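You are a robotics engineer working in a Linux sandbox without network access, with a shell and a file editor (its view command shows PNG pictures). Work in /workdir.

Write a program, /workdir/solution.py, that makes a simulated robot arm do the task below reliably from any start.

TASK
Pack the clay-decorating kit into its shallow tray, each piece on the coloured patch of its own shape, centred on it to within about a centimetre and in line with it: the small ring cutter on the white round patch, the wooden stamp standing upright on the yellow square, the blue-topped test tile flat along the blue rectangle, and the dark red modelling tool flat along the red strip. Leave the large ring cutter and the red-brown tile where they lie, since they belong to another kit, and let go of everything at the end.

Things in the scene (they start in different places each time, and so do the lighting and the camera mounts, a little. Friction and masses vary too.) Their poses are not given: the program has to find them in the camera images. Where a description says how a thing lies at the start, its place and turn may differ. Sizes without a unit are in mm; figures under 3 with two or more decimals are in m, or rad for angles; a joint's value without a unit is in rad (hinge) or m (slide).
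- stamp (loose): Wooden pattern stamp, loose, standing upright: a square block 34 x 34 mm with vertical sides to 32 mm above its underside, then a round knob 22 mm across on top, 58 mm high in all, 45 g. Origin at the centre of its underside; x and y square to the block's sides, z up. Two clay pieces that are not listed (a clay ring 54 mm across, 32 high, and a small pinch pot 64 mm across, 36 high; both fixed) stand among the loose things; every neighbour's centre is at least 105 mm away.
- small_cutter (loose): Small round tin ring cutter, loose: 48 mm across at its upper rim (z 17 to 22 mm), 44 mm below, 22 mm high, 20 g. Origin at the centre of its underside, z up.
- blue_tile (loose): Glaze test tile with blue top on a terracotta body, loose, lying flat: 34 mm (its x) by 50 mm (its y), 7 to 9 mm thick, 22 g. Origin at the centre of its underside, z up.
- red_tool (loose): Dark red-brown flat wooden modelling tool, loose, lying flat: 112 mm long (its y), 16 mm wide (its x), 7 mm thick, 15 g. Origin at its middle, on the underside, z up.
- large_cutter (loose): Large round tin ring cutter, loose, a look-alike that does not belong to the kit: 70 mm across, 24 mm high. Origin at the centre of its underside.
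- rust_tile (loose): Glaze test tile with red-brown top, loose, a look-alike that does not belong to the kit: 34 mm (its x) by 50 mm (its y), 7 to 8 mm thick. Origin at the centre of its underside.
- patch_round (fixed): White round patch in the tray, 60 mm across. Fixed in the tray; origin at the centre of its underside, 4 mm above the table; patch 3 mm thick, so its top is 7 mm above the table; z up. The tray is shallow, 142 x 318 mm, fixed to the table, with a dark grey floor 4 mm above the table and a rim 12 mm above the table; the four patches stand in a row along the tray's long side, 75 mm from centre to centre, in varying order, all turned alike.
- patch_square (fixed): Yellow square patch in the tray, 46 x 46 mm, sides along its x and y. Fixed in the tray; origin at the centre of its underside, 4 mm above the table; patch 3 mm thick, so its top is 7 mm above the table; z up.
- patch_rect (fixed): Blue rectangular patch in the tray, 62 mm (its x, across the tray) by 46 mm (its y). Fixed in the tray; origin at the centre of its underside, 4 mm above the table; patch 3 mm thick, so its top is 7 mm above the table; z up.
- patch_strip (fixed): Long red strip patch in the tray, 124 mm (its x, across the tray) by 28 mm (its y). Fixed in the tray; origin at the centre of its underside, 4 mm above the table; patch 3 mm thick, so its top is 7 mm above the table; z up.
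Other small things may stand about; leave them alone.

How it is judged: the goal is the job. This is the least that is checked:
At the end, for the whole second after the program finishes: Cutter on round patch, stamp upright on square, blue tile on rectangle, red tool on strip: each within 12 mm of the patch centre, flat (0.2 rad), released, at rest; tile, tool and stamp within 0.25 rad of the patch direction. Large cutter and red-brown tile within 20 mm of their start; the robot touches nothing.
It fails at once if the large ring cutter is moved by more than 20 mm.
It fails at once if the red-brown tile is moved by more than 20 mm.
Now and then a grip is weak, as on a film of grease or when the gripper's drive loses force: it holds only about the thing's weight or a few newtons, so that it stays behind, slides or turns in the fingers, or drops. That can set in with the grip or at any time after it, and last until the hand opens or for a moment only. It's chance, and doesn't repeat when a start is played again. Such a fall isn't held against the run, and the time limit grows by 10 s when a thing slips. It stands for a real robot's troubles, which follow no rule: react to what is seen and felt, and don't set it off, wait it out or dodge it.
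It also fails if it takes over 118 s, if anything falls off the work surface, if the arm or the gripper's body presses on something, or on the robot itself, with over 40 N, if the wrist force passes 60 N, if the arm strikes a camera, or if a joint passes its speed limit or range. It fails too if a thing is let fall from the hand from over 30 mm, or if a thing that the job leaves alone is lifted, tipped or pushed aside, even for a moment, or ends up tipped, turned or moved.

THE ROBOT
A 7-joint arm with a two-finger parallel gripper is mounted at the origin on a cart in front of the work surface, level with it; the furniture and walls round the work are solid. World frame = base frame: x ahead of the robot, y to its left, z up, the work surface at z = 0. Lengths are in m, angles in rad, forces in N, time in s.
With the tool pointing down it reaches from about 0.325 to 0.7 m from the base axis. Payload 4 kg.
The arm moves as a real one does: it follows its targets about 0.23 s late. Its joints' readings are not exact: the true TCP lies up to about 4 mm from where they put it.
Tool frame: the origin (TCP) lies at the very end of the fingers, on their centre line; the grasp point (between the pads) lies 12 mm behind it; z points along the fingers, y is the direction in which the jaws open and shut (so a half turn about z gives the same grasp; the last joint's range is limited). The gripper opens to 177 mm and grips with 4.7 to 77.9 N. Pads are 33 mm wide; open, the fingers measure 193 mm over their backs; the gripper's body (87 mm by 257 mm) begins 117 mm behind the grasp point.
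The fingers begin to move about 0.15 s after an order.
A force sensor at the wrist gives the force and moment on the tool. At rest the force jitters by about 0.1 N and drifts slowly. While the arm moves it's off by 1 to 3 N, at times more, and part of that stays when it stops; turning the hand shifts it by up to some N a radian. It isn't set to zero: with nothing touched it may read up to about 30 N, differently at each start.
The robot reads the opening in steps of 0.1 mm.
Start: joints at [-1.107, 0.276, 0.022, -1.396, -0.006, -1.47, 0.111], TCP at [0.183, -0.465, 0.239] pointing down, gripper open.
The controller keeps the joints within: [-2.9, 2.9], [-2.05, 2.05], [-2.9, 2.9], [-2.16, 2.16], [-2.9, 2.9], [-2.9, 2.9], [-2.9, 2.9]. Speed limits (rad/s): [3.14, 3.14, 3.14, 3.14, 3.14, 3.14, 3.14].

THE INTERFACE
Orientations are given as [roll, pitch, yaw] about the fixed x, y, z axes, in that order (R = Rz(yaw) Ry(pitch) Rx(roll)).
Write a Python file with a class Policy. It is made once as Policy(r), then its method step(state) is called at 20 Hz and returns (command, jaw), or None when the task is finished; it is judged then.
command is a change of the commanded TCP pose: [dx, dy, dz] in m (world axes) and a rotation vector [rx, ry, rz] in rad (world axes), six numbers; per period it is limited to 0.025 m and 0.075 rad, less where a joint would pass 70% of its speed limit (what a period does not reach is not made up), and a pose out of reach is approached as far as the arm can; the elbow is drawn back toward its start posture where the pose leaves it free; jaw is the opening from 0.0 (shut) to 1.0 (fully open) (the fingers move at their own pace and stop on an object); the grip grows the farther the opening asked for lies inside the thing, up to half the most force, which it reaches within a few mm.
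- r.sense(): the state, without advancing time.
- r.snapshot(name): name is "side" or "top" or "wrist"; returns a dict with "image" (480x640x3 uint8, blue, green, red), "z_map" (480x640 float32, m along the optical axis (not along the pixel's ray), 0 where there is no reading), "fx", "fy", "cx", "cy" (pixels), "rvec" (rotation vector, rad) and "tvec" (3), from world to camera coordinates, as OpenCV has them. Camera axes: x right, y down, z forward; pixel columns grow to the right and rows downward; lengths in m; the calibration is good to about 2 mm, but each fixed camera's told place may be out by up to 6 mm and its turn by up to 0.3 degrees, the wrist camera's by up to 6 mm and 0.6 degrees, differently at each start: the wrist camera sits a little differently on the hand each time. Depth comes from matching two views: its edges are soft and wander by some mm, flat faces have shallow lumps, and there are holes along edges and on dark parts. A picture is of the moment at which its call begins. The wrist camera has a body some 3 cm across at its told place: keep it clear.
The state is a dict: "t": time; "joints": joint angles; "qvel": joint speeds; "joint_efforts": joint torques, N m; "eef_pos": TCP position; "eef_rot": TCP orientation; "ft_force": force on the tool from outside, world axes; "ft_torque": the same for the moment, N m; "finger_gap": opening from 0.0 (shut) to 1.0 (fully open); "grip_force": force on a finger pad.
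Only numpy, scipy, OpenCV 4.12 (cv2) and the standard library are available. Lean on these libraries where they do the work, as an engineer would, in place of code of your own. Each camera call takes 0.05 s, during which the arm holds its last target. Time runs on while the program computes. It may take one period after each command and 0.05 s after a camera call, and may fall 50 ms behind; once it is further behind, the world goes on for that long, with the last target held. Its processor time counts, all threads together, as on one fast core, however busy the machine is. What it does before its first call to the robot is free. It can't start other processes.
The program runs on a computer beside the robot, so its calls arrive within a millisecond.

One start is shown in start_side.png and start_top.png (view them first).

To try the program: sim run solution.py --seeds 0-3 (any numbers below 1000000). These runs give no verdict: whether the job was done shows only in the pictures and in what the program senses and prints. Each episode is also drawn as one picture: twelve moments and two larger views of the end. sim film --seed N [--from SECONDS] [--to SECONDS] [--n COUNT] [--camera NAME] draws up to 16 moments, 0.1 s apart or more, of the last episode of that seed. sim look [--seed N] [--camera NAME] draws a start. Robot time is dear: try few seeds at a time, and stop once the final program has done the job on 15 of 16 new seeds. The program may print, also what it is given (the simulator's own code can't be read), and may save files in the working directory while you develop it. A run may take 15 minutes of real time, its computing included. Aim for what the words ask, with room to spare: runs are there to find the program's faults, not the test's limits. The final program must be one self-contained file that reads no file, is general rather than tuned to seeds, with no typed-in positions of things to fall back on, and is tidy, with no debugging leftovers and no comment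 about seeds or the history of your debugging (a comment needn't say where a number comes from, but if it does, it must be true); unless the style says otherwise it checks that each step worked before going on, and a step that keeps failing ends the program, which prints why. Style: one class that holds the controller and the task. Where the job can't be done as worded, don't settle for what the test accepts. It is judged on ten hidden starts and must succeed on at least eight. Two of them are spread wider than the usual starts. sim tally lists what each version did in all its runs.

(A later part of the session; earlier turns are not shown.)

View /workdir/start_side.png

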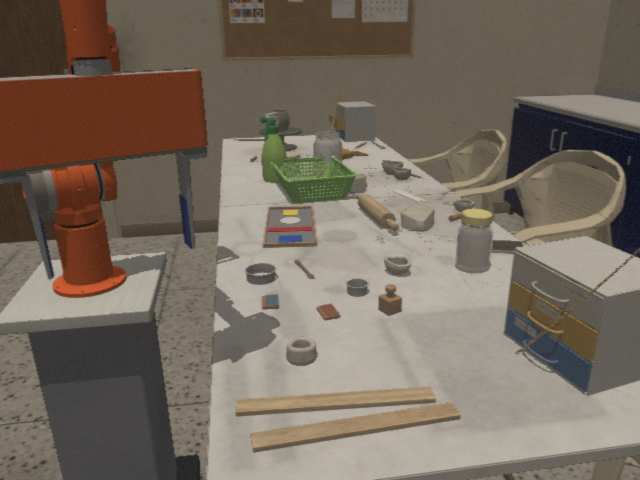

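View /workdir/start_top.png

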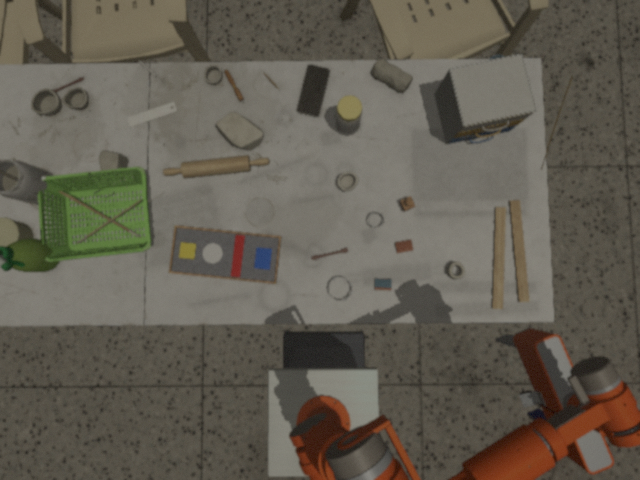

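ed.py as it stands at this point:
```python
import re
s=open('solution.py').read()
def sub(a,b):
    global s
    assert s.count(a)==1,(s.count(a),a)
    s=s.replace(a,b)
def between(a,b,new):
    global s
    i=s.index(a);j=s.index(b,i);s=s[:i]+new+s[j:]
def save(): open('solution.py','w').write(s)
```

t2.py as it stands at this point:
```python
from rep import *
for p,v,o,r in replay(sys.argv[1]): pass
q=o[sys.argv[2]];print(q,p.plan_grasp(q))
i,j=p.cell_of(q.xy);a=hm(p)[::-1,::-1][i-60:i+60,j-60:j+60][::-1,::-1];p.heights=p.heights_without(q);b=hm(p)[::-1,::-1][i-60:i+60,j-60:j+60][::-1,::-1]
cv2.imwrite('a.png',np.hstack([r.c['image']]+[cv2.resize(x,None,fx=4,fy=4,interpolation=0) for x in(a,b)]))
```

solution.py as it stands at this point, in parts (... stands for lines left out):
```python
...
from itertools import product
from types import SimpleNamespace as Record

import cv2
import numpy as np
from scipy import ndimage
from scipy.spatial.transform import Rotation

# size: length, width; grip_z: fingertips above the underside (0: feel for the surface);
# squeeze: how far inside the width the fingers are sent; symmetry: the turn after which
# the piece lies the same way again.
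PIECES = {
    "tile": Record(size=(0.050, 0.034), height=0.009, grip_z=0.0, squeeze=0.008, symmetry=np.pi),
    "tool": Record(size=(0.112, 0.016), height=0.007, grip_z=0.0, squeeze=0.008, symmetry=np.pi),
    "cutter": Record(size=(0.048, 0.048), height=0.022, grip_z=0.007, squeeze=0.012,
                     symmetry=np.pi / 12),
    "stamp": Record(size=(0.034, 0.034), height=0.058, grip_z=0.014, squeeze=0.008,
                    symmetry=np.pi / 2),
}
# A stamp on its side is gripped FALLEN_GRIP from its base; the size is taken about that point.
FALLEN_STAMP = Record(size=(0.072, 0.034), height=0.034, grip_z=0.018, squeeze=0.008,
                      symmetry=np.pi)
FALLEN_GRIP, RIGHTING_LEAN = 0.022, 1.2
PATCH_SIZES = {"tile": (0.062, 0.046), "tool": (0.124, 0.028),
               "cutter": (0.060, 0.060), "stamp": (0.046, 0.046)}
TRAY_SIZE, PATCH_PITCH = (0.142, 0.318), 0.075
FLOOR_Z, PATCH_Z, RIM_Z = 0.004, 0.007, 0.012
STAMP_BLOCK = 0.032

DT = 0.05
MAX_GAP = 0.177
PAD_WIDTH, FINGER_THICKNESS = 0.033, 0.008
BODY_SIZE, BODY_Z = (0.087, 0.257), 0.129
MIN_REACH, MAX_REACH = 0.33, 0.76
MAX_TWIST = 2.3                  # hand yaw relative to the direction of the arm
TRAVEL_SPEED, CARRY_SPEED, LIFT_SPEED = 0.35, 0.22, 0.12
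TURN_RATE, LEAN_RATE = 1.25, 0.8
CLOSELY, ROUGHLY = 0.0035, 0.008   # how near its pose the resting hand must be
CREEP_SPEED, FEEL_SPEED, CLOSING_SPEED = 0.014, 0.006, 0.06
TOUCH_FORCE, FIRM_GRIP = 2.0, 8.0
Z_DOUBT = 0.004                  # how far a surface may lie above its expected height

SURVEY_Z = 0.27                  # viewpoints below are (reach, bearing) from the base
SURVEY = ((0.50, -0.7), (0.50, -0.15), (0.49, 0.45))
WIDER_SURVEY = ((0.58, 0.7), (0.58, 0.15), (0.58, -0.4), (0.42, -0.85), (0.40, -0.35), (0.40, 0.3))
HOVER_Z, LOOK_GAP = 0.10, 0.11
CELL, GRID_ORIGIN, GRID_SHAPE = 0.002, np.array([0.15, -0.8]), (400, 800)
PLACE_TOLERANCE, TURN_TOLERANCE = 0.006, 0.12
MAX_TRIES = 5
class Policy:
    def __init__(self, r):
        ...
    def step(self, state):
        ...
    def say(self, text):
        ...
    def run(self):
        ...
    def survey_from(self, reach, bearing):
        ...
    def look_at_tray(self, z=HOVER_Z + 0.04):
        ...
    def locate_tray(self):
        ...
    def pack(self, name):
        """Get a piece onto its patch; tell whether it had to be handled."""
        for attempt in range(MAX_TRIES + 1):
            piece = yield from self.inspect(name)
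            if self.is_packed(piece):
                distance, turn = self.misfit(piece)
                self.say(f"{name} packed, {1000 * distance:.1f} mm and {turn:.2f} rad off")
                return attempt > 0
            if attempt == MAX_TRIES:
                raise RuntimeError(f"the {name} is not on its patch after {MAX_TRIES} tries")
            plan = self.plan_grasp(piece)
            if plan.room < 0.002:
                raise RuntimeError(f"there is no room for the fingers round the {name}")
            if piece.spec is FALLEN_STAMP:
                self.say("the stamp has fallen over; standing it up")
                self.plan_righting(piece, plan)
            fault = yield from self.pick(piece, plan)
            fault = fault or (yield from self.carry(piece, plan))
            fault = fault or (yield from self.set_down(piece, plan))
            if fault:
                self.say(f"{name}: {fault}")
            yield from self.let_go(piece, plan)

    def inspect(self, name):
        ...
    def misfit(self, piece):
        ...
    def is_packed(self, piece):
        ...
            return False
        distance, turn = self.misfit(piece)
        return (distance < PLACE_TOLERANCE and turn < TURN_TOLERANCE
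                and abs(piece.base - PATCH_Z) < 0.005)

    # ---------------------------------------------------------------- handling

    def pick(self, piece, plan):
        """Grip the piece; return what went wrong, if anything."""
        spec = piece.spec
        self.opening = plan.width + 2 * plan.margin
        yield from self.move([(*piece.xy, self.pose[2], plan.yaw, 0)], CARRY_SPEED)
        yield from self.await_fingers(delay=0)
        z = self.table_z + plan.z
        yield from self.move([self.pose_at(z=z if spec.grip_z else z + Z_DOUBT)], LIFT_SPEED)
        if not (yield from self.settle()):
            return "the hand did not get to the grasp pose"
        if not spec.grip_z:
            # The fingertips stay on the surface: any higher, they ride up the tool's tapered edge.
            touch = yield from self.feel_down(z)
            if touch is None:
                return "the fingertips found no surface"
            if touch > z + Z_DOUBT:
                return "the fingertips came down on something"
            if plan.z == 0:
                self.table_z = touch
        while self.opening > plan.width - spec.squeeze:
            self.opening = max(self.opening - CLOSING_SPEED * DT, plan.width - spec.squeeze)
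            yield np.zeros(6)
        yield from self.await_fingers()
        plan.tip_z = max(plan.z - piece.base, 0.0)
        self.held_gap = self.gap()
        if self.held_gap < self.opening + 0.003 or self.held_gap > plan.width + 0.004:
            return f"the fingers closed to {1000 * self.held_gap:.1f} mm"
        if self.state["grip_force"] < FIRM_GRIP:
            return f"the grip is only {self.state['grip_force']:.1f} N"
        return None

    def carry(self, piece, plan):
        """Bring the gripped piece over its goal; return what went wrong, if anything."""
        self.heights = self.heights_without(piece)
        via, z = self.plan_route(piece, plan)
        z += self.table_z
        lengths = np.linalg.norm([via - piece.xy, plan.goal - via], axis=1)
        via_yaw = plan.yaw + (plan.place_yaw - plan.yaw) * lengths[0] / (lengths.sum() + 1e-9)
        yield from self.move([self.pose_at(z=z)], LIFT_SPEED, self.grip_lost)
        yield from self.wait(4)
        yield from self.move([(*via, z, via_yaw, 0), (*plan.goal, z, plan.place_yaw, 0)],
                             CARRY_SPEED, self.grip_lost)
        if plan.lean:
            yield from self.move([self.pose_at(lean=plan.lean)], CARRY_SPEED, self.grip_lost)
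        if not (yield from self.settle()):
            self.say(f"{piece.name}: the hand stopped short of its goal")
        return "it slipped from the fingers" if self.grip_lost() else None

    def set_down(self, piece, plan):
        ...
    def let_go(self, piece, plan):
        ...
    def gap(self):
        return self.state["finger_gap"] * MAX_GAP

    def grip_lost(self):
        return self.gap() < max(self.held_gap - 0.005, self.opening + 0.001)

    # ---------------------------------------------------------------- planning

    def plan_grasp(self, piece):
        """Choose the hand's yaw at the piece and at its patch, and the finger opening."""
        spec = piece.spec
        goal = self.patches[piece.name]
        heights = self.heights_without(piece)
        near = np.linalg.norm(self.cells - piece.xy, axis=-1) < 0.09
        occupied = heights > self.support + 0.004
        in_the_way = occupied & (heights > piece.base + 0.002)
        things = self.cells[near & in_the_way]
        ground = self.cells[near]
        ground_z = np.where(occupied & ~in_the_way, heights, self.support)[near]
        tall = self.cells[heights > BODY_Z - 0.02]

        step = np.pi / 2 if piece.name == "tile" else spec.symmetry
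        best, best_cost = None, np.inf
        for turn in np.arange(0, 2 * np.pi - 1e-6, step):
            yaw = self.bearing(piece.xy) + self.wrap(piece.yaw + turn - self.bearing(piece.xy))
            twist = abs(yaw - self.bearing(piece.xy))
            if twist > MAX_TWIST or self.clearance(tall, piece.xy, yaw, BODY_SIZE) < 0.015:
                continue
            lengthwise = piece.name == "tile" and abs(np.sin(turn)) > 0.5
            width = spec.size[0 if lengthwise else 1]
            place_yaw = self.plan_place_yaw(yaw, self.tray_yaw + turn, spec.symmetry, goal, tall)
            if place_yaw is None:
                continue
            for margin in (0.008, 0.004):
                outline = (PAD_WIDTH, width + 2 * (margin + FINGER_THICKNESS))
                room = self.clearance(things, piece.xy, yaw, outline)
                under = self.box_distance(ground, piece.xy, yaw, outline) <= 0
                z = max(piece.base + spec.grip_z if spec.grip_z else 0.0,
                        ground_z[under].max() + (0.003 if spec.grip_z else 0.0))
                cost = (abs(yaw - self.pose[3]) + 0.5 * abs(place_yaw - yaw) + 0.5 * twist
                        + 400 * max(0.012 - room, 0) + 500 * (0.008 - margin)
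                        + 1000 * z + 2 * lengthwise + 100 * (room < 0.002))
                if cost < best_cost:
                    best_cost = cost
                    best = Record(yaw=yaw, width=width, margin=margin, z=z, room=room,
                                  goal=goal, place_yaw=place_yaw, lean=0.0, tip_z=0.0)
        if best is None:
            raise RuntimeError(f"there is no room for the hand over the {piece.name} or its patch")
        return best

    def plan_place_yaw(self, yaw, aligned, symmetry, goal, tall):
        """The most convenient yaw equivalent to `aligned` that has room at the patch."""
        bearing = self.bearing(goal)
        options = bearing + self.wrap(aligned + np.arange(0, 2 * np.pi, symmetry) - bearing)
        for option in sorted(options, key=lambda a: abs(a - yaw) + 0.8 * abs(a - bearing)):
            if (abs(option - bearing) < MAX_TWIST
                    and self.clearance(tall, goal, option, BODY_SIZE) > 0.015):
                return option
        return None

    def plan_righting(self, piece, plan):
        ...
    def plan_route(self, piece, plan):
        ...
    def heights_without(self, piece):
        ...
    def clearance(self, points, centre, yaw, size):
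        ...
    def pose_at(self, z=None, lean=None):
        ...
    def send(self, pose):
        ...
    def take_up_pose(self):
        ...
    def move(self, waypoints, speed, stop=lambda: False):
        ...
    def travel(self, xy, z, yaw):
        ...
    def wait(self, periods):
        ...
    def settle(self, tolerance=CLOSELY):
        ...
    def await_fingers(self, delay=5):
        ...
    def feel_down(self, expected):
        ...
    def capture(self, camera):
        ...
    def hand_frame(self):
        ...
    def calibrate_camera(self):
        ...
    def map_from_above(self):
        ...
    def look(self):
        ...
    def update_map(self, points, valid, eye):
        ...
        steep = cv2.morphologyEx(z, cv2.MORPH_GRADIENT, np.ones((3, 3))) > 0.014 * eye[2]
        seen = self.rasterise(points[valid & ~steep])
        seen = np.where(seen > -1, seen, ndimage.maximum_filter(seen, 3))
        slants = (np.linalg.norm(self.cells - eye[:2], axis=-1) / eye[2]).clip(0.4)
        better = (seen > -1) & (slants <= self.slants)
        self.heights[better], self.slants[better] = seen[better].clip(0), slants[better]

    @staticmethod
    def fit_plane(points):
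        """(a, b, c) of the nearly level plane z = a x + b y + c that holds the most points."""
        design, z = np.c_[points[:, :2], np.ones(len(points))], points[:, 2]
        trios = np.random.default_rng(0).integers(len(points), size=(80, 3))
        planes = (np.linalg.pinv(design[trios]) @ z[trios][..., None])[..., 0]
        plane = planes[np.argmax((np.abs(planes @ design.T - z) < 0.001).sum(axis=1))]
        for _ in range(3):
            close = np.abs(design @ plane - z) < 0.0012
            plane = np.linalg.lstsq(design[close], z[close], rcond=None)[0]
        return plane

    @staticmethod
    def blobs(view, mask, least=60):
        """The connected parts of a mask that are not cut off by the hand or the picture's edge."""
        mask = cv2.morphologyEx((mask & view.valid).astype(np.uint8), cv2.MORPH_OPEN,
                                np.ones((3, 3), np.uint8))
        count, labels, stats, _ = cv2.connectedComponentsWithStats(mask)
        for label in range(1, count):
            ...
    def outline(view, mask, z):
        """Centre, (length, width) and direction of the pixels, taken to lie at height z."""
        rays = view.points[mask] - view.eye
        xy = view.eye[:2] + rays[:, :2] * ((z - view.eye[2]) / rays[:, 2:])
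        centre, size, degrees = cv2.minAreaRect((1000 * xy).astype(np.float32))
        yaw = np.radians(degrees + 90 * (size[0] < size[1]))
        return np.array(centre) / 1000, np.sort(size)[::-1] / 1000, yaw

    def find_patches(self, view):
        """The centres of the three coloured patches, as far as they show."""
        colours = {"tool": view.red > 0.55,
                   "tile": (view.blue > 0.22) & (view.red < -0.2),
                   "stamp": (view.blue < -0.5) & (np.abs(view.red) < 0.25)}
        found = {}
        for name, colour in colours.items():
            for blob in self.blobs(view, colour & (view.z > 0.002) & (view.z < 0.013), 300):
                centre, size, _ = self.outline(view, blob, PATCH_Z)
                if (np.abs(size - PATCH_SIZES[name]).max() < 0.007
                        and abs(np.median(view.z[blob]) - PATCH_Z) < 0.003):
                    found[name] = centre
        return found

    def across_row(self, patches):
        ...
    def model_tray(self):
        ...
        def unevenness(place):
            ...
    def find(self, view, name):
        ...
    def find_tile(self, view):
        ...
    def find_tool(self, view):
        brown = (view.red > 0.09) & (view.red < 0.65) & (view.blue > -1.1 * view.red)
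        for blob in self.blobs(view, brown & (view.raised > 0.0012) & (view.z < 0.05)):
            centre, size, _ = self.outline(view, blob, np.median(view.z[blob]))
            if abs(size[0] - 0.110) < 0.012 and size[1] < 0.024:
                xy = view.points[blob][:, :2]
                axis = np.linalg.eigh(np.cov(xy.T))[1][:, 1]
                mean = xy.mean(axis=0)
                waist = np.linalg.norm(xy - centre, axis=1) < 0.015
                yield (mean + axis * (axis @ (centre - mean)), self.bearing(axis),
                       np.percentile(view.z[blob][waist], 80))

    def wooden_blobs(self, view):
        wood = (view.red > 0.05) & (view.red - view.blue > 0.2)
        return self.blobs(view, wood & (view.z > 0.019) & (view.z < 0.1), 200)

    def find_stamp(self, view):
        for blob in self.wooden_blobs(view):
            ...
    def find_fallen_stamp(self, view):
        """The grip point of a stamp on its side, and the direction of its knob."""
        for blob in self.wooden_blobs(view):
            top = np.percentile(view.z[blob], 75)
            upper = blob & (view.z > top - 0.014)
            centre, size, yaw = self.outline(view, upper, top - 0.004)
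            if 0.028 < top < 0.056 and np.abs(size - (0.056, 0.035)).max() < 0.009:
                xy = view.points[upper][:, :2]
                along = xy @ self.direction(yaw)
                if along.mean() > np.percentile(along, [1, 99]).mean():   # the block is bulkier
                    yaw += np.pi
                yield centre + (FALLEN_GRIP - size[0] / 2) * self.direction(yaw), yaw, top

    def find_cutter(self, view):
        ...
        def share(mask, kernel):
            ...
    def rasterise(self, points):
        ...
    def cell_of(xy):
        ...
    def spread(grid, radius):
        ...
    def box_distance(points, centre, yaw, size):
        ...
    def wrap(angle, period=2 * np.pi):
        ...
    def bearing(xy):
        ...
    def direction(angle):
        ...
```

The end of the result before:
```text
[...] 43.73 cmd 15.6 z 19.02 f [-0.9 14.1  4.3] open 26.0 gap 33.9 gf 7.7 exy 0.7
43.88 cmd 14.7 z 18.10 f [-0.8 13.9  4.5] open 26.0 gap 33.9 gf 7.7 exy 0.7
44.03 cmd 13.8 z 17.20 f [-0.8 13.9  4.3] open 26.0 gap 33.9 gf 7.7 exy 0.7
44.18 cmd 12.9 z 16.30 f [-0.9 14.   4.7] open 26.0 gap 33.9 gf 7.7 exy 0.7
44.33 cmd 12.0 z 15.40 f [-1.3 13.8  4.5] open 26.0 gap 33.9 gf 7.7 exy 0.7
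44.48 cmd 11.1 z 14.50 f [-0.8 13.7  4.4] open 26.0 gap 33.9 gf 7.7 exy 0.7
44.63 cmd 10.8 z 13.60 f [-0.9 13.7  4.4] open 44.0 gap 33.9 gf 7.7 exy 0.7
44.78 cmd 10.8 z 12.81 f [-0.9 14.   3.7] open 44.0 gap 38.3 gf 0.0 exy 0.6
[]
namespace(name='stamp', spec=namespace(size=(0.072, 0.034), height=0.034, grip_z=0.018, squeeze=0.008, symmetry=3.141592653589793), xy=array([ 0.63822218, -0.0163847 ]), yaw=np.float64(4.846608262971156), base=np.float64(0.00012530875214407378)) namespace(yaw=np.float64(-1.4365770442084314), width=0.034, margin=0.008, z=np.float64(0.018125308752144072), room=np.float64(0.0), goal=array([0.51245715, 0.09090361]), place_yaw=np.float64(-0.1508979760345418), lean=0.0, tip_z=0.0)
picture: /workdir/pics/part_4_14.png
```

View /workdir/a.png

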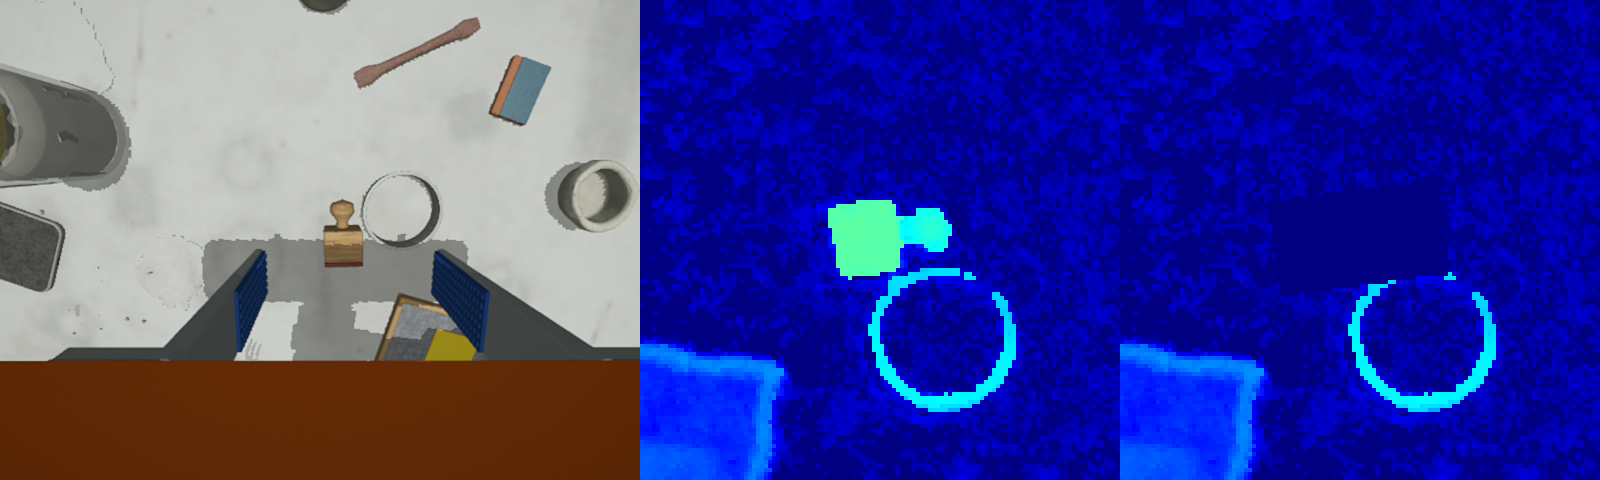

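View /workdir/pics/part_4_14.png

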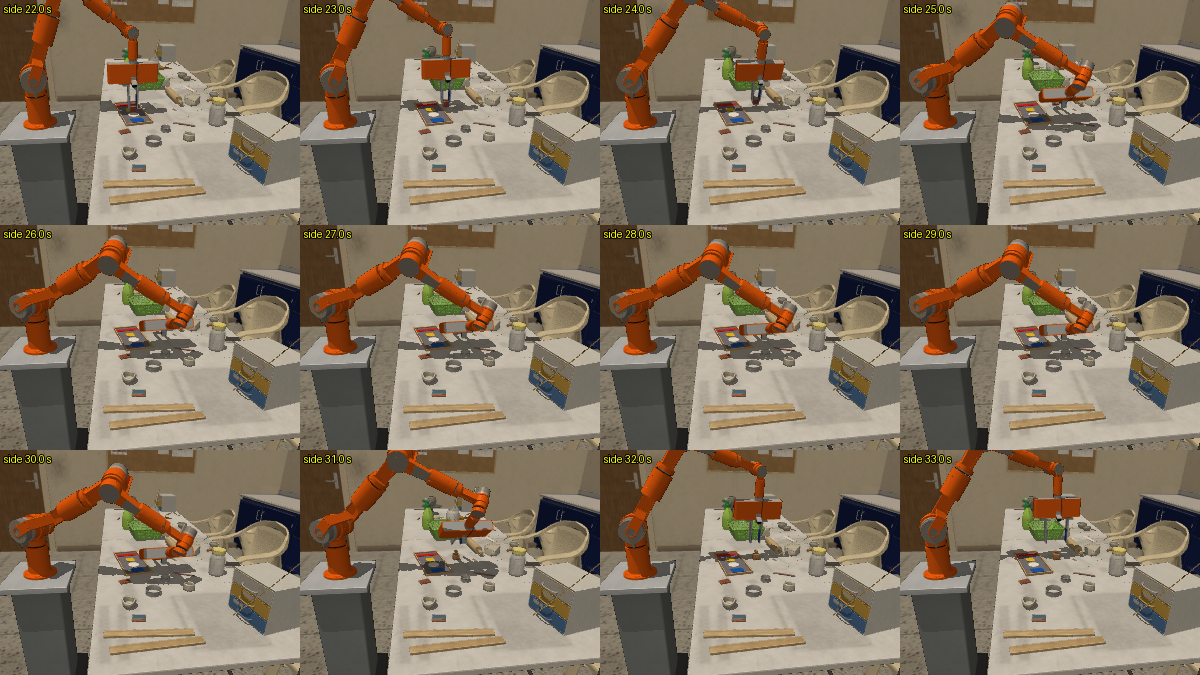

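```bash
cd /workdir; cat > e7.py <<'E'
import ed
from ed import *
between("# size: length","FALLEN_GRIP, RIGHTING",'''# size: length, width; grips: heights of the fingertips above the underside, the usual one
# first (0: feel for the surface); symmetry: the turn after which it lies the same way again.
PIECES = {
    "tile": Record(size=(0.050, 0.034), height=0.009, grips=(0.0,), symmetry=np.pi),
    "tool": Record(size=(0.112, 0.016), height=0.007, grips=(0.0,), symmetry=np.pi),
    "cutter": Record(size=(0.048, 0.048), height=0.022, grips=(0.007,), symmetry=np.pi / 12),
    "stamp": Record(size=(0.034, 0.034), height=0.058, grips=(0.014, 0.026), symmetry=np.pi / 2),
}
# A stamp on its side is gripped FALLEN_GRIP from its base; the size is taken about that point.
FALLEN_STAMP = Record(size=(0.072, 0.034), height=0.034, grips=(0.018, 0.028), symmetry=np.pi)
''')
between("    def pick(","    def carry(",'''    def pick(self, piece, plan):
        """Grip the piece; return what went wrong, if anything."""
        self.opening = plan.width + 2 * plan.margin
        yield from self.move([(*piece.xy, self.pose[2], plan.yaw, 0)], CARRY_SPEED)
        yield from self.await_fingers(delay=0)
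        z = self.table_z + plan.z
        yield from self.move([self.pose_at(z=z + Z_DOUBT if plan.by_touch else z)], LIFT_SPEED)
        if not (yield from self.settle()):
            return "the hand did not get to the grasp pose"
        if plan.by_touch:
            # The fingertips stay on the surface: any higher, they ride up the tool's tapered edge.
            touch = yield from self.feel_down(z)
            if touch is None:
                return "the fingertips found no surface"
            if plan.z == 0 and touch < z + Z_DOUBT:
                self.table_z = touch
        shut = plan.width - (0.012 if piece.name == "cutter" else 0.008)
        while self.opening > shut:
            self.opening = max(self.opening - CLOSING_SPEED * DT, shut)
            yield np.zeros(6)
        yield from self.await_fingers()
        self.held_gap = self.gap()
        if not shut + 0.003 < self.held_gap < plan.width + 0.004:
            return f"the fingers closed to {1000 * self.held_gap:.1f} mm"
        if self.state["grip_force"] < FIRM_GRIP:
            return f"the grip is only {self.state['grip_force']:.1f} N"
        return None

''')
between("    def plan_grasp(","    def plan_place_yaw",'''    def plan_grasp(self, piece):
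        """Choose the hand's yaw at the piece and at its patch, its height and its opening."""
        spec, goal, bearing = piece.spec, self.patches[piece.name], self.bearing(piece.xy)
        heights = self.heights_without(piece)
        tall = self.cells[heights > BODY_Z - 0.02]
        near = np.linalg.norm(self.cells - piece.xy, axis=-1) < 0.09
        cells, heights, support = self.cells[near], heights[near], self.support[near]
        occupied = heights > support + 0.004

        plans = []
        for turn in np.arange(0, 2 * np.pi - 1e-6, np.pi / 2 if piece.name == "tile" else spec.symmetry):
            twist = self.wrap(piece.yaw + turn - bearing)
            yaw = bearing + twist
            place_yaw = self.plan_place_yaw(yaw, self.tray_yaw + turn, spec.symmetry, goal, tall)
            if (place_yaw is None or abs(twist) > MAX_TWIST
                    or self.clearance(tall, piece.xy, yaw, BODY_SIZE) < 0.015):
                continue
            lengthwise = piece.name == "tile" and abs(np.sin(turn)) > 0.5
            width = spec.size[0 if lengthwise else 1]
            turning = abs(yaw - self.pose[3]) + 0.5 * abs(place_yaw - yaw) + 0.5 * abs(twist)
            for grip, margin in product(spec.grips, (0.008, 0.004)):
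                fingers = (PAD_WIDTH, width + 2 * (margin + FINGER_THICKNESS))
                distance = self.box_distance(cells, piece.xy, yaw, fingers)
                in_the_way = occupied & (heights > piece.base + max(grip - 0.005, 0.002))
                room = distance[in_the_way].min(initial=1.0)
                ground = np.where(occupied & ~in_the_way, heights, support)[distance <= 0].max()
                z = max(piece.base + grip, ground + 0.003) if grip else ground
                cost = (turning + 2 * lengthwise + 500 * (0.008 - margin) + 1000 * z
                        + 400 * max(0.012 - room, 0) + 100 * (room < MIN_ROOM))
                plans.append(Record(cost=cost, yaw=yaw, width=width, margin=margin, room=room, z=z,
                                    by_touch=not grip, tip_z=max(z - piece.base, 0.0),
                                    goal=goal, place_yaw=place_yaw, lean=0.0))
        if not plans:
            raise RuntimeError(f"there is no room for the hand over the {piece.name} or its patch")
        return min(plans, key=lambda plan: plan.cost)

''')
sub("plan.room < 0.002","plan.room < MIN_ROOM")
sub("TRAVEL_SPEED, CARRY_SPEED, LIFT_SPEED =","MIN_ROOM = 0.002                 # between the open fingers and other things\nTRAVEL_SPEED, CARRY_SPEED, LIFT_SPEED =")
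between("    @staticmethod\n    def outline","    def find_patches",'''    def outline(self, view, mask, z, elongated=False):
        """Centre, (length, width) and direction of the pixels, taken to lie at height z."""
        rays = view.points[mask] - view.eye
        xy = view.eye[:2] + rays[:, :2] * ((z - view.eye[2]) / rays[:, 2:])
        if elongated:
            axes = np.linalg.eigh(np.cov(xy.T))[1][:, ::-1]
            low, high = np.percentile(xy @ axes, [0.2, 99.8], axis=0)
            return axes @ (low + high) / 2, high - low, self.bearing(axes[:, 0])
        centre, size, degrees = cv2.minAreaRect((1000 * xy).astype(np.float32))
        yaw = np.radians(degrees + 90 * (size[0] < size[1]))
        return np.array(centre) / 1000, np.sort(size)[::-1] / 1000, yaw

''')
between("            centre, size, _ = self.outline(view, blob, np.median(view.z[blob]))","    def wooden_blobs",'''            centre, size, yaw = self.outline(view, blob, np.median(view.z[blob]), elongated=True)
            waist = np.linalg.norm(view.points[blob][:, :2] - centre, axis=1) < 0.015
            if abs(size[0] - 0.110) < 0.012 and size[1] < 0.024 and waist.any():
                yield centre, yaw, np.percentile(view.z[blob][waist], 80)

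''')
sub("self.outline(view, upper, top - 0.004)","self.outline(view, upper, top - 0.004, elongated=True)")
sub("""                xy = view.points[upper][:, :2]
                along = xy @ self.direction(yaw)
""","""                along = view.points[upper][:, :2] @ self.direction(yaw)
""")
save()
E
python3 e7.py; python3 t2.py d/r_1799221209228.pkl stamp; cat solution.py; awk 'length>100' solution.py
```

```text
namespace(name='stamp', spec=namespace(size=(0.072, 0.034), height=0.034, grips=(0.018, 0.028), symmetry=3.141592653589793), xy=array([ 0.63852283, -0.01573811]), yaw=np.float64(4.90747419003825), base=np.float64(0.00012530875214407378)) namespace(cost=np.float64(29.47226499562652), yaw=np.float64(-1.3757111171413359), width=0.034, margin=0.008, room=np.float64(1.0), z=np.float64(0.028125308752144074), by_touch=False, tip_z=np.float64(0.028), goal=array([0.51245715, 0.09090361]), place_yaw=np.float64(-0.1508979760345418), lean=0.0)
"""Pack the clay-decorating kit into its tray.

The wrist camera surveys the table for the tray, the pieces and the obstacles.
Each piece is then looked at closely, gripped from above, carried low round the
other things, set down by touch and looked at again.  A piece that is lost on
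the way or ends up off its patch is found and fetched afresh; a stamp that has
fallen over is first stood up again.

Lengths are in m.  A hand pose is (x, y, z, yaw, lean); with no lean the fingers
point down, and a lean turns the hand about the direction in which the jaws open.
"""
from itertools import product
from types import SimpleNamespace as Record

import cv2
import numpy as np
from scipy import ndimage
from scipy.spatial.transform import Rotation

# size: length, width; grips: heights of the fingertips above the underside, the usual one
# first (0: feel for the surface); symmetry: the turn after which it lies the same way again.
PIECES = {
    "tile": Record(size=(0.050, 0.034), height=0.009, grips=(0.0,), symmetry=np.pi),
    "tool": Record(size=(0.112, 0.016), height=0.007, grips=(0.0,), symmetry=np.pi),
    "cutter": Record(size=(0.048, 0.048), height=0.022, grips=(0.007,), symmetry=np.pi / 12),
    "stamp": Record(size=(0.034, 0.034), height=0.058, grips=(0.014, 0.026), symmetry=np.pi / 2),
}
# A stamp on its side is gripped FALLEN_GRIP from its base; the size is taken about that point.
FALLEN_STAMP = Record(size=(0.072, 0.034), height=0.034, grips=(0.018, 0.028), symmetry=np.pi)
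FALLEN_GRIP, RIGHTING_LEAN = 0.022, 1.2
PATCH_SIZES = {"tile": (0.062, 0.046), "tool": (0.124, 0.028),
               "cutter": (0.060, 0.060), "stamp": (0.046, 0.046)}
TRAY_SIZE, PATCH_PITCH = (0.142, 0.318), 0.075
FLOOR_Z, PATCH_Z, RIM_Z = 0.004, 0.007, 0.012
STAMP_BLOCK = 0.032

DT = 0.05
MAX_GAP = 0.177
PAD_WIDTH, FINGER_THICKNESS = 0.033, 0.008
BODY_SIZE, BODY_Z = (0.087, 0.257), 0.129
MIN_REACH, MAX_REACH = 0.33, 0.76
MAX_TWIST = 2.3                  # hand yaw relative to the direction of the arm
MIN_ROOM = 0.002                 # between the open fingers and other things
TRAVEL_SPEED, CARRY_SPEED, LIFT_SPEED = 0.35, 0.22, 0.12
TURN_RATE, LEAN_RATE = 1.25, 0.8
CLOSELY, ROUGHLY = 0.0035, 0.008   # how near its pose the resting hand must be
CREEP_SPEED, FEEL_SPEED, CLOSING_SPEED = 0.014, 0.006, 0.06
TOUCH_FORCE, FIRM_GRIP = 2.0, 8.0
Z_DOUBT = 0.004                  # how far a surface may lie above its expected height

SURVEY_Z = 0.27                  # viewpoints below are (reach, bearing) from the base
SURVEY = ((0.50, -0.7), (0.50, -0.15), (0.49, 0.45))
WIDER_SURVEY = ((0.58, 0.7), (0.58, 0.15), (0.58, -0.4), (0.42, -0.85), (0.40, -0.35), (0.40, 0.3))
HOVER_Z, LOOK_GAP = 0.10, 0.11
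CELL, GRID_ORIGIN, GRID_SHAPE = 0.002, np.array([0.15, -0.8]), (400, 800)

PLACE_TOLERANCE, TURN_TOLERANCE = 0.006, 0.12
MAX_TRIES = 5


class Policy:
    def __init__(self, r):
        self.r = r
        self.state = None
        self.pose = None                    # the hand pose aimed at
        self.sent_pos = self.sent_rot = None
        self.opening = MAX_GAP
        self.held_gap = None
        self.table_z = 0.0                  # the arm's z reading where it last felt the table
        self.mount_error = np.zeros(3)      # of the wrist camera, in the tool frame
        self.cells = GRID_ORIGIN + CELL * np.moveaxis(np.indices(GRID_SHAPE), 0, -1)
        self.heights = np.zeros(GRID_SHAPE, np.float32)   # top of whatever stands there
        self.slants = np.full(GRID_SHAPE, np.inf)         # of the view each height is from
        self.support = np.zeros(GRID_SHAPE, np.float32)   # table and empty tray alone
        self.patches = {}
        self.tray_yaw = None
        self.pieces = {}                    # latest sighting of each piece
        self.script = self.run()

    def step(self, state):
        self.state = state
        try:
            return next(self.script), self.opening / MAX_GAP
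        except StopIteration:
            return None
        except RuntimeError as reason:
            self.say(f"giving up: {reason}")
            return None

    def say(self, text):
        print(f"{self.state['t']:6.1f} s  {text}")

    # ---------------------------------------------------------------- the task

    def run(self):
        self.take_up_pose()
        self.pose = np.r_[self.state["eef_pos"], self.state["eef_rot"][2], 0.0]
        self.calibrate_camera()
        self.map_from_above()
        for reach, bearing in SURVEY:
            yield from self.survey_from(reach, bearing)
        yield from self.wait(4)
        self.take_up_pose()
        yield from self.locate_tray()
        unconfirmed = list(PIECES)
        for _ in range(MAX_TRIES):
            handled = False
            for name in unconfirmed:
                handled |= yield from self.pack(name)
            if handled:
                view = yield from self.look_at_tray()
                unconfirmed = [name for name in PIECES if not self.is_packed(self.find(view, name))]
            if not (handled and unconfirmed):
                self.say("all four pieces are on their patches")
                return
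        raise RuntimeError("the pieces do not stay on their patches")

    def survey_from(self, reach, bearing):
        """Look down from high up, noting the pieces and the patches that show."""
        self.opening = MAX_GAP
        yield from self.travel(reach * self.direction(bearing), SURVEY_Z, bearing)
        view = self.look()
        for name in PIECES:
            self.find(view, name)
        if self.tray_yaw is None:
            self.patches.update(self.find_patches(view))

    def look_at_tray(self, z=HOVER_Z + 0.04):
        centre = np.mean(list(self.patches.values()), axis=0)
        yaw = self.across_row(self.patches)
        self.opening = MAX_GAP
        yield from self.travel(centre - 0.07 * self.direction(yaw), z, yaw)
        return self.look()

    def locate_tray(self):
        """Measure the patches from close by and model the empty tray."""
        for reach, bearing in WIDER_SURVEY:
            if len(self.patches) < 2:
                yield from self.survey_from(reach, bearing)
        for z in (HOVER_Z + 0.04, HOVER_Z + 0.09, SURVEY_Z):
            if len(self.patches) >= 2:
                found = self.find_patches((yield from self.look_at_tray(z)))
                self.patches.update(found)
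                if len(found) == 3 and self.model_tray():
                    return
        raise RuntimeError("the tray's four patches were not found")

    def pack(self, name):
        """Get a piece onto its patch; tell whether it had to be handled."""
        for attempt in range(MAX_TRIES + 1):
            piece = yield from self.inspect(name)
            if self.is_packed(piece):
                distance, turn = self.misfit(piece)
                self.say(f"{name} packed, {1000 * distance:.1f} mm and {turn:.2f} rad off")
                return attempt > 0
            if attempt == MAX_TRIES:
                raise RuntimeError(f"the {name} is not on its patch after {MAX_TRIES} tries")
            plan = self.plan_grasp(piece)
            if plan.room < MIN_ROOM:
                raise RuntimeError(f"there is no room for the fingers round the {name}")
            if piece.spec is FALLEN_STAMP:
                self.say("the stamp has fallen over; standing it up")
                self.plan_righting(piece, plan)
            fault = yield from self.pick(piece, plan)
            fault = fault or (yield from self.carry(piece, plan))
            fault = fault or (yield from self.set_down(piece, plan))
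            if fault:
                self.say(f"{name}: {fault}")
            yield from self.let_go(piece, plan)

    def inspect(self, name):
        """Return a sighting of the piece from just above it, searching for it if need be."""
        piece = self.find(self.look(), name)
        if piece and np.linalg.norm(self.pose[:3] - [*piece.xy, HOVER_Z]) < 0.025:
            return piece
        viewpoints = [(np.linalg.norm(self.pose[:2]), self.bearing(self.pose))]
        viewpoints += SURVEY + WIDER_SURVEY
        while name in self.pieces or viewpoints:
            if name in self.pieces:
                piece = self.pieces.pop(name)
                self.opening = LOOK_GAP
                yield from self.travel(piece.xy, HOVER_Z, self.plan_grasp(piece).yaw)
                piece = self.find(self.look(), name)
                if piece:
                    return piece
            else:
                self.say(f"searching for the {name}")
                yield from self.survey_from(*viewpoints.pop(0))
        raise RuntimeError(f"the {name} is nowhere to be seen, or lies so that it cannot be packed")

    def misfit(self, piece):
        """Distance and turn of a piece from its place."""
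        turn = self.wrap(piece.yaw - self.tray_yaw, piece.spec.symmetry)
        return (np.linalg.norm(piece.xy - self.patches[piece.name]),
                0.0 if piece.name == "cutter" else abs(turn))

    def is_packed(self, piece):
        if piece is None or piece.spec is FALLEN_STAMP:
            return False
        distance, turn = self.misfit(piece)
        return (distance < PLACE_TOLERANCE and turn < TURN_TOLERANCE
                and abs(piece.base - PATCH_Z) < 0.005)

    # ---------------------------------------------------------------- handling

    def pick(self, piece, plan):
        """Grip the piece; return what went wrong, if anything."""
        self.opening = plan.width + 2 * plan.margin
        yield from self.move([(*piece.xy, self.pose[2], plan.yaw, 0)], CARRY_SPEED)
        yield from self.await_fingers(delay=0)
        z = self.table_z + plan.z
        yield from self.move([self.pose_at(z=z + Z_DOUBT if plan.by_touch else z)], LIFT_SPEED)
        if not (yield from self.settle()):
            return "the hand did not get to the grasp pose"
        if plan.by_touch:
            # The fingertips stay on the surface: any higher, they ride up the tool's tapered edge.
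            touch = yield from self.feel_down(z)
            if touch is None:
                return "the fingertips found no surface"
            if plan.z == 0 and touch < z + Z_DOUBT:
                self.table_z = touch
        shut = plan.width - (0.012 if piece.name == "cutter" else 0.008)
        while self.opening > shut:
            self.opening = max(self.opening - CLOSING_SPEED * DT, shut)
            yield np.zeros(6)
        yield from self.await_fingers()
        self.held_gap = self.gap()
        if not shut + 0.003 < self.held_gap < plan.width + 0.004:
            return f"the fingers closed to {1000 * self.held_gap:.1f} mm"
        if self.state["grip_force"] < FIRM_GRIP:
            return f"the grip is only {self.state['grip_force']:.1f} N"
        return None

    def carry(self, piece, plan):
        """Bring the gripped piece over its goal; return what went wrong, if anything."""
        self.heights = self.heights_without(piece)
        via, z = self.plan_route(piece, plan)
        z += self.table_z
        lengths = np.linalg.norm([via - piece.xy, plan.goal - via], axis=1)
        via_yaw = plan.yaw + (plan.place_yaw - plan.yaw) * lengths[0] / (lengths.sum() + 1e-9)
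        yield from self.move([self.pose_at(z=z)], LIFT_SPEED, self.grip_lost)
        yield from self.wait(4)
        yield from self.move([(*via, z, via_yaw, 0), (*plan.goal, z, plan.place_yaw, 0)],
                             CARRY_SPEED, self.grip_lost)
        if plan.lean:
            yield from self.move([self.pose_at(lean=plan.lean)], CARRY_SPEED, self.grip_lost)
        if not (yield from self.settle()):
            self.say(f"{piece.name}: the hand stopped short of its goal")
        return "it slipped from the fingers" if self.grip_lost() else None

    def set_down(self, piece, plan):
        """Lower the piece until it touches; return what went wrong, if anything."""
        if plan.lean:   # The stamp comes down on the edge of its base and drops upright.
            z = FALLEN_GRIP * np.sin(RIGHTING_LEAN) + plan.tip_z * np.cos(RIGHTING_LEAN)
        else:
            z = PATCH_Z + plan.tip_z
        z += self.table_z
        may_have_slid = min(piece.spec.height, STAMP_BLOCK) - plan.tip_z
        yield from self.move([self.pose_at(z=z + may_have_slid + 0.002)], LIFT_SPEED)
        yield from self.settle()
        resting = self.state["ft_force"][2]
        touch = yield from self.feel_down(z)
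        if touch is None:
            return "no touch was felt on setting it down"
        # The joints stick, so the arm is led a little higher until it has stopped pressing.
        z = self.pose[2]
        yield self.send(self.pose_at(z=z + 0.002))
        for _ in range(20):
            if self.state["ft_force"][2] - resting < TOUCH_FORCE / 2:
                break
            yield np.zeros(6)
        yield self.send(self.pose_at(z=z))
        return None

    def let_go(self, piece, plan):
        """Open the fingers just clear of the piece and rise to look at it."""
        del self.pieces[piece.name]
        self.opening = max(plan.width, self.gap()) + 0.010
        yield from self.await_fingers()
        yield from self.move([self.pose_at(z=max(self.pose[2], HOVER_Z))], CARRY_SPEED)
        if self.pose[4]:
            yield from self.move([self.pose_at(lean=0.0)], CARRY_SPEED)
        yield from self.wait(3)
        self.opening = LOOK_GAP
        yield from self.settle(ROUGHLY)
        yield from self.await_fingers(delay=0)

    def gap(self):
        return self.state["finger_gap"] * MAX_GAP

    def grip_lost(self):
        return self.gap() < max(self.held_gap - 0.005, self.opening + 0.001)

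    # ---------------------------------------------------------------- planning

    def plan_grasp(self, piece):
        """Choose the hand's yaw at the piece and at its patch, its height and its opening."""
        spec, goal, bearing = piece.spec, self.patches[piece.name], self.bearing(piece.xy)
        heights = self.heights_without(piece)
        tall = self.cells[heights > BODY_Z - 0.02]
        near = np.linalg.norm(self.cells - piece.xy, axis=-1) < 0.09
        cells, heights, support = self.cells[near], heights[near], self.support[near]
        occupied = heights > support + 0.004

        plans = []
        for turn in np.arange(0, 2 * np.pi - 1e-6, np.pi / 2 if piece.name == "tile" else spec.symmetry):
            twist = self.wrap(piece.yaw + turn - bearing)
            yaw = bearing + twist
< truncated lines 310-527 >
... (self.capture("wrist")[1].reshape(-1, 3) - tcp) @ axes
        points = points[(np.abs(points[:, 2] + 0.03) < 0.015) & (np.abs(points[:, 0]) < 0.035)]
        errors = []
        for side in (-1, 1):
            x, y = points[:, 0], points[:, 1] - side * self.gap() / 2
            face = (np.abs(x) < 0.007) & (np.abs(y) < 0.015)
            if face.sum() < 50:
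                raise RuntimeError("the wrist camera does not see the finger pads")
            dy = np.median(y[face])
            errors.append([np.percentile(x[np.abs(y - dy) < 0.001], [2, 98]).mean(), dy, 0])
        self.mount_error = np.mean(errors, axis=0)

    def map_from_above(self):
        """Enter the tall things that the top camera sees, leaving out the robot itself."""
        points = self.capture("top")[1].reshape(-1, 3)
        points = points[points[:, 2] > 0.08]
        tcp = self.state["eef_pos"][:2]
        arm = (np.linalg.norm(tcp), 0.0)
        points = points[self.box_distance(points[:, :2], tcp / 2, self.bearing(tcp), arm) > 0.2]
        self.heights = ndimage.maximum_filter(self.rasterise(points), 3).clip(0)

    def look(self):
        """A wrist picture, levelled on the table top, which also refreshes the height map."""
        tcp, axes = self.hand_frame()
        image, points, eye = self.capture("wrist")
        points, eye = (p - axes @ self.mount_error - tcp for p in (points, eye))
        in_hand = np.abs(points @ axes[:, 0]) < 0.07
        in_hand &= (points @ axes[:, 2] < 0.015) & (np.abs(points @ axes[:, 1]) < 0.14)
        valid = np.isfinite(points[..., 2]) & ~ndimage.maximum_filter(in_hand, 13)

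        sample = points[valid][::29]
        sample = sample[np.abs(sample[:, 2] + tcp[2]) < 0.02]
        if len(sample) < 200:
            raise RuntimeError("the wrist camera does not see the table")
        slope_x, slope_y, level = self.fit_plane(sample)
        levelling = Rotation.from_rotvec([-slope_y, slope_x, 0]).as_matrix()
        points, eye = (p @ levelling.T + [tcp[0], tcp[1], -level] for p in (points, eye))
        points[~valid] = 0
        z = points[..., 2]

        colour = image.astype(np.float32) + 4
        colour = np.log(colour / np.median(colour[valid & (np.abs(z) < 0.002)][::7], axis=0))
        seen = self.rasterise(points[valid])
        seen = np.where(seen > -1, seen, ndimage.maximum_filter(seen, 3))
        self.update_map(points, valid, eye)
        return Record(points=points, z=z, eye=eye, valid=valid, heights=seen,
                      border=~ndimage.minimum_filter(ndimage.binary_closing(valid, iterations=2), 7),
                      raised=np.where(valid, z - self.support[self.cell_of(points[..., :2])], -1),
                      red=colour[..., 2] - colour[..., 1], blue=colour[..., 0] - colour[..., 1])

    def update_map(self, points, valid, eye):
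        """Take over the heights that this view sees more steeply than the earlier ones did."""
        z = points[..., 2].astype(np.float32)
        # Pixels on a soft depth edge would trail a skirt behind everything tall.
        steep = cv2.morphologyEx(z, cv2.MORPH_GRADIENT, np.ones((3, 3))) > 0.014 * eye[2]
        seen = self.rasterise(points[valid & ~steep])
        seen = np.where(seen > -1, seen, ndimage.maximum_filter(seen, 3))
        slants = (np.linalg.norm(self.cells - eye[:2], axis=-1) / eye[2]).clip(0.4)
        better = (seen > -1) & (slants <= self.slants)
        self.heights[better], self.slants[better] = seen[better].clip(0), slants[better]

    @staticmethod
    def fit_plane(points):
        """(a, b, c) of the nearly level plane z = a x + b y + c that holds the most points."""
        design, z = np.c_[points[:, :2], np.ones(len(points))], points[:, 2]
        trios = np.random.default_rng(0).integers(len(points), size=(80, 3))
        planes = (np.linalg.pinv(design[trios]) @ z[trios][..., None])[..., 0]
        plane = planes[np.argmax((np.abs(planes @ design.T - z) < 0.001).sum(axis=1))]
        for _ in range(3):
            close = np.abs(design @ plane - z) < 0.0012
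            plane = np.linalg.lstsq(design[close], z[close], rcond=None)[0]
        return plane

    @staticmethod
    def blobs(view, mask, least=60):
        """The connected parts of a mask that are not cut off by the hand or the picture's edge."""
        mask = cv2.morphologyEx((mask & view.valid).astype(np.uint8), cv2.MORPH_OPEN,
                                np.ones((3, 3), np.uint8))
        count, labels, stats, _ = cv2.connectedComponentsWithStats(mask)
        for label in range(1, count):
            if stats[label, cv2.CC_STAT_AREA] >= least:
                blob = labels == label
                if (blob & view.border).sum() < 5:
                    yield blob

    def outline(self, view, mask, z, elongated=False):
        """Centre, (length, width) and direction of the pixels, taken to lie at height z."""
        rays = view.points[mask] - view.eye
        xy = view.eye[:2] + rays[:, :2] * ((z - view.eye[2]) / rays[:, 2:])
        if elongated:
            axes = np.linalg.eigh(np.cov(xy.T))[1][:, ::-1]
            low, high = np.percentile(xy @ axes, [0.2, 99.8], axis=0)
            return axes @ (low + high) / 2, high - low, self.bearing(axes[:, 0])
        centre, size, degrees = cv2.minAreaRect((1000 * xy).astype(np.float32))
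        yaw = np.radians(degrees + 90 * (size[0] < size[1]))
        return np.array(centre) / 1000, np.sort(size)[::-1] / 1000, yaw

    def find_patches(self, view):
        """The centres of the three coloured patches, as far as they show."""
        colours = {"tool": view.red > 0.55,
                   "tile": (view.blue > 0.22) & (view.red < -0.2),
                   "stamp": (view.blue < -0.5) & (np.abs(view.red) < 0.25)}
        found = {}
        for name, colour in colours.items():
            for blob in self.blobs(view, colour & (view.z > 0.002) & (view.z < 0.013), 300):
                centre, size, _ = self.outline(view, blob, PATCH_Z)
                if (np.abs(size - PATCH_SIZES[name]).max() < 0.007
                        and abs(np.median(view.z[blob]) - PATCH_Z) < 0.003):
                    found[name] = centre
        return found

    def across_row(self, patches):
        """The direction across the row of patches that points away from the robot."""
        centres = np.array(list(patches.values()))
        middle = centres.mean(axis=0)
        across = self.bearing(np.linalg.svd(centres - middle)[2][1])
        return self.bearing(middle) + self.wrap(across - self.bearing(middle), np.pi)

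    def model_tray(self):
        """Add the white patch, the remaining place in the row at a patch's height, and the rim."""
        def unevenness(place):
            disc = np.linalg.norm(self.cells - place, axis=-1) < 0.022
            return np.abs(self.heights[disc] - PATCH_Z).mean()

        coloured = np.array(list(self.patches.values()))
        yaw = self.across_row(self.patches)
        pitch = PATCH_PITCH * self.direction(yaw + np.pi / 2)
        places = [place for place in np.vstack([coloured + pitch, coloured - pitch])
                  if np.linalg.norm(coloured - place, axis=1).min() > PATCH_PITCH / 2]
        white = min(places, key=unevenness)
        if unevenness(white) > 0.003:
            return False
        self.patches["cutter"], self.tray_yaw = white, yaw
        middle = np.mean(list(self.patches.values()), axis=0)
        # Raised parts are drawn a little large, as the edges of depth pictures wander.
        self.support[self.box_distance(self.cells, middle, self.tray_yaw, TRAY_SIZE) < 0.004] = RIM_Z
        floor = np.subtract(TRAY_SIZE, 0.020)
        floor = self.box_distance(self.cells, middle, self.tray_yaw, floor) <= 0
        self.support[floor] = FLOOR_Z
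        for name, centre in self.patches.items():
            patch = self.box_distance(self.cells, centre, self.tray_yaw, PATCH_SIZES[name]) < 0.003
            self.support[patch & floor] = PATCH_Z
        return True

    def find(self, view, name):
        """Look for a piece in a view; note and return the sighting, or None."""
        finder = {"tile": self.find_tile, "tool": self.find_tool,
                  "cutter": self.find_cutter, "stamp": self.find_stamp}[name]
        forms = [(PIECES[name], finder)]
        if name == "stamp":
            forms.append((FALLEN_STAMP, self.find_fallen_stamp))
        for spec, finder in forms:
            for xy, yaw, top in finder(view):
                if np.linalg.norm(xy) < MAX_REACH:
                    self.pieces[name] = Record(name=name, spec=spec, xy=xy, yaw=yaw,
                                               base=max(top - spec.height, 0.0))
                    return self.pieces[name]
        return None

    def find_tile(self, view):
        glaze = (view.red < -0.08) & (view.red > -0.4) & (np.abs(view.blue - 0.08) < 0.17)
        body = (view.red > 0.1) & (view.red < 0.7)
        for blob in self.blobs(view, glaze & (view.raised > 0.002), 150):
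            top = np.median(view.z[blob])
            centre, size, yaw = self.outline(view, blob, top)
            if np.abs(size - (0.048, 0.027)).max() > 0.009 or top > 0.05:
                continue
            # The glaze leaves a strip of the body bare along one side.
            around = self.box_distance(view.points[..., :2], centre, yaw, (size[0], 0.050)) <= 0
            whole = around & (glaze | body) & (np.abs(view.z - top) < 0.004) & (view.raised > 0.002)
            yield self.outline(view, whole | blob, top)[0], yaw, top

    def find_tool(self, view):
        brown = (view.red > 0.09) & (view.red < 0.65) & (view.blue > -1.1 * view.red)
        for blob in self.blobs(view, brown & (view.raised > 0.0012) & (view.z < 0.05)):
            centre, size, yaw = self.outline(view, blob, np.median(view.z[blob]), elongated=True)
            waist = np.linalg.norm(view.points[blob][:, :2] - centre, axis=1) < 0.015
            if abs(size[0] - 0.110) < 0.012 and size[1] < 0.024 and waist.any():
                yield centre, yaw, np.percentile(view.z[blob][waist], 80)

    def wooden_blobs(self, view):
        wood = (view.red > 0.05) & (view.red - view.blue > 0.2)
        return self.blobs(view, wood & (view.z > 0.019) & (view.z < 0.1), 200)

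    def find_stamp(self, view):
        for blob in self.wooden_blobs(view):
            top = np.percentile(view.z[blob], 95)
            shoulder = top - PIECES["stamp"].height + STAMP_BLOCK
            for band in (0.004, 0.008):   # the wider band suits a stamp that stands askew
                face = blob & (np.abs(view.z - shoulder) < band)
                if top > 0.05 and face.sum() > 60:
                    centre, size, yaw = self.outline(view, face, shoulder)
                    if np.abs(size - 0.035).max() < 0.008:
                        yield centre, yaw, top

    def find_fallen_stamp(self, view):
        """The grip point of a stamp on its side, and the direction of its knob."""
        for blob in self.wooden_blobs(view):
            top = np.percentile(view.z[blob], 75)
            upper = blob & (view.z > top - 0.014)
            centre, size, yaw = self.outline(view, upper, top - 0.004, elongated=True)
            if 0.028 < top < 0.056 and np.abs(size - (0.056, 0.035)).max() < 0.009:
                along = view.points[upper][:, :2] @ self.direction(yaw)
                if along.mean() > np.percentile(along, [1, 99]).mean():   # the block is bulkier
                    yaw += np.pi
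                yield centre + (FALLEN_GRIP - size[0] / 2) * self.direction(yaw), yaw, top

    def find_cutter(self, view):
        """The thin, low ring of the right size, by matching a ring to the height map."""
        raised = view.heights - self.support
        radii = CELL * np.hypot(*np.mgrid[-15:16, -15:16])

        def share(mask, kernel):
            return cv2.filter2D(mask.astype(np.float32), -1, kernel / kernel.sum())

        ring = np.abs(radii - 0.0225) < 0.0012
        wall = ndimage.maximum_filter(raised > 0.009, 3)
        too_tall = view.heights - self.spread(self.support, 0.02) > 0.026
        score = (share(wall, ring) - 2 * share(raised > 0.009, radii < 0.016)
                 - 2 * share(too_tall, ring))
        peak = np.unravel_index(np.argmax(score), GRID_SHAPE)
        if score[peak] < 0.8:
            return
        centre = self.cells[peak]
        points = view.points[view.raised > 0.009]
        points = points[np.linalg.norm(points[:, :2] - centre, axis=1) < 0.031]
        top = np.percentile(points[:, 2], 90)
        xy = points[points[:, 2] > top - 0.007, :2] - centre
        fit = np.linalg.lstsq(np.c_[2 * xy, np.ones(len(xy))], (xy ** 2).sum(axis=1), rcond=None)[0]
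        if abs(np.sqrt(fit[2] + fit[:2] @ fit[:2]) - 0.023) < 0.003:
            yield centre + fit[:2], 0.0, top + 0.001

    # ---------------------------------------------------------------- geometry

    def rasterise(self, points):
        """The highest of the points in each cell of the map, -1 where there is none."""
        grid = np.full(GRID_SHAPE, -1, np.float32)
        np.maximum.at(grid, self.cell_of(points[:, :2]), points[:, 2].astype(np.float32))
        grid[[0, -1]] = grid[:, [0, -1]] = -1
        return grid

    @staticmethod
    def cell_of(xy):
        index = np.rint((xy - GRID_ORIGIN) / CELL).astype(int)
        return index[..., 0].clip(0, GRID_SHAPE[0] - 1), index[..., 1].clip(0, GRID_SHAPE[1] - 1)

    @staticmethod
    def spread(grid, radius):
        """The highest value within `radius` of each cell, worked out on a coarser grid."""
        coarse = grid.reshape(GRID_SHAPE[0] // 4, 4, -1, 4).max(axis=(1, 3))
        size = 2 * round(radius / (4 * CELL)) + 1
        coarse = cv2.dilate(coarse, cv2.getStructuringElement(cv2.MORPH_ELLIPSE, (size, size)))
        return coarse.repeat(4, axis=0).repeat(4, axis=1)

    @staticmethod
    def box_distance(points, centre, yaw, size):
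        """Distance of points from a rectangle whose first side lies along yaw; 0 inside."""
        c, s = np.cos(yaw), np.sin(yaw)
        x, y = points[..., 0] - centre[0], points[..., 1] - centre[1]
        return np.hypot((np.abs(c * x + s * y) - size[0] / 2).clip(0),
                        (np.abs(c * y - s * x) - size[1] / 2).clip(0))

    @staticmethod
    def wrap(angle, period=2 * np.pi):
        return (angle + period / 2) % period - period / 2

    @staticmethod
    def bearing(xy):
        return np.arctan2(xy[1], xy[0])

    @staticmethod
    def direction(angle):
        return np.array([np.cos(angle), np.sin(angle)])
        for turn in np.arange(0, 2 * np.pi - 1e-6, np.pi / 2 if piece.name == "tile" else spec.symmetry):
                        and np.abs(self.wrap(self.state["eef_rot"] - before["eef_rot"])).max() < 0.002):
                      border=~ndimage.minimum_filter(ndimage.binary_closing(valid, iterations=2), 7),
        self.support[self.box_distance(self.cells, middle, self.tray_yaw, TRAY_SIZE) < 0.004] = RIM_Z
```

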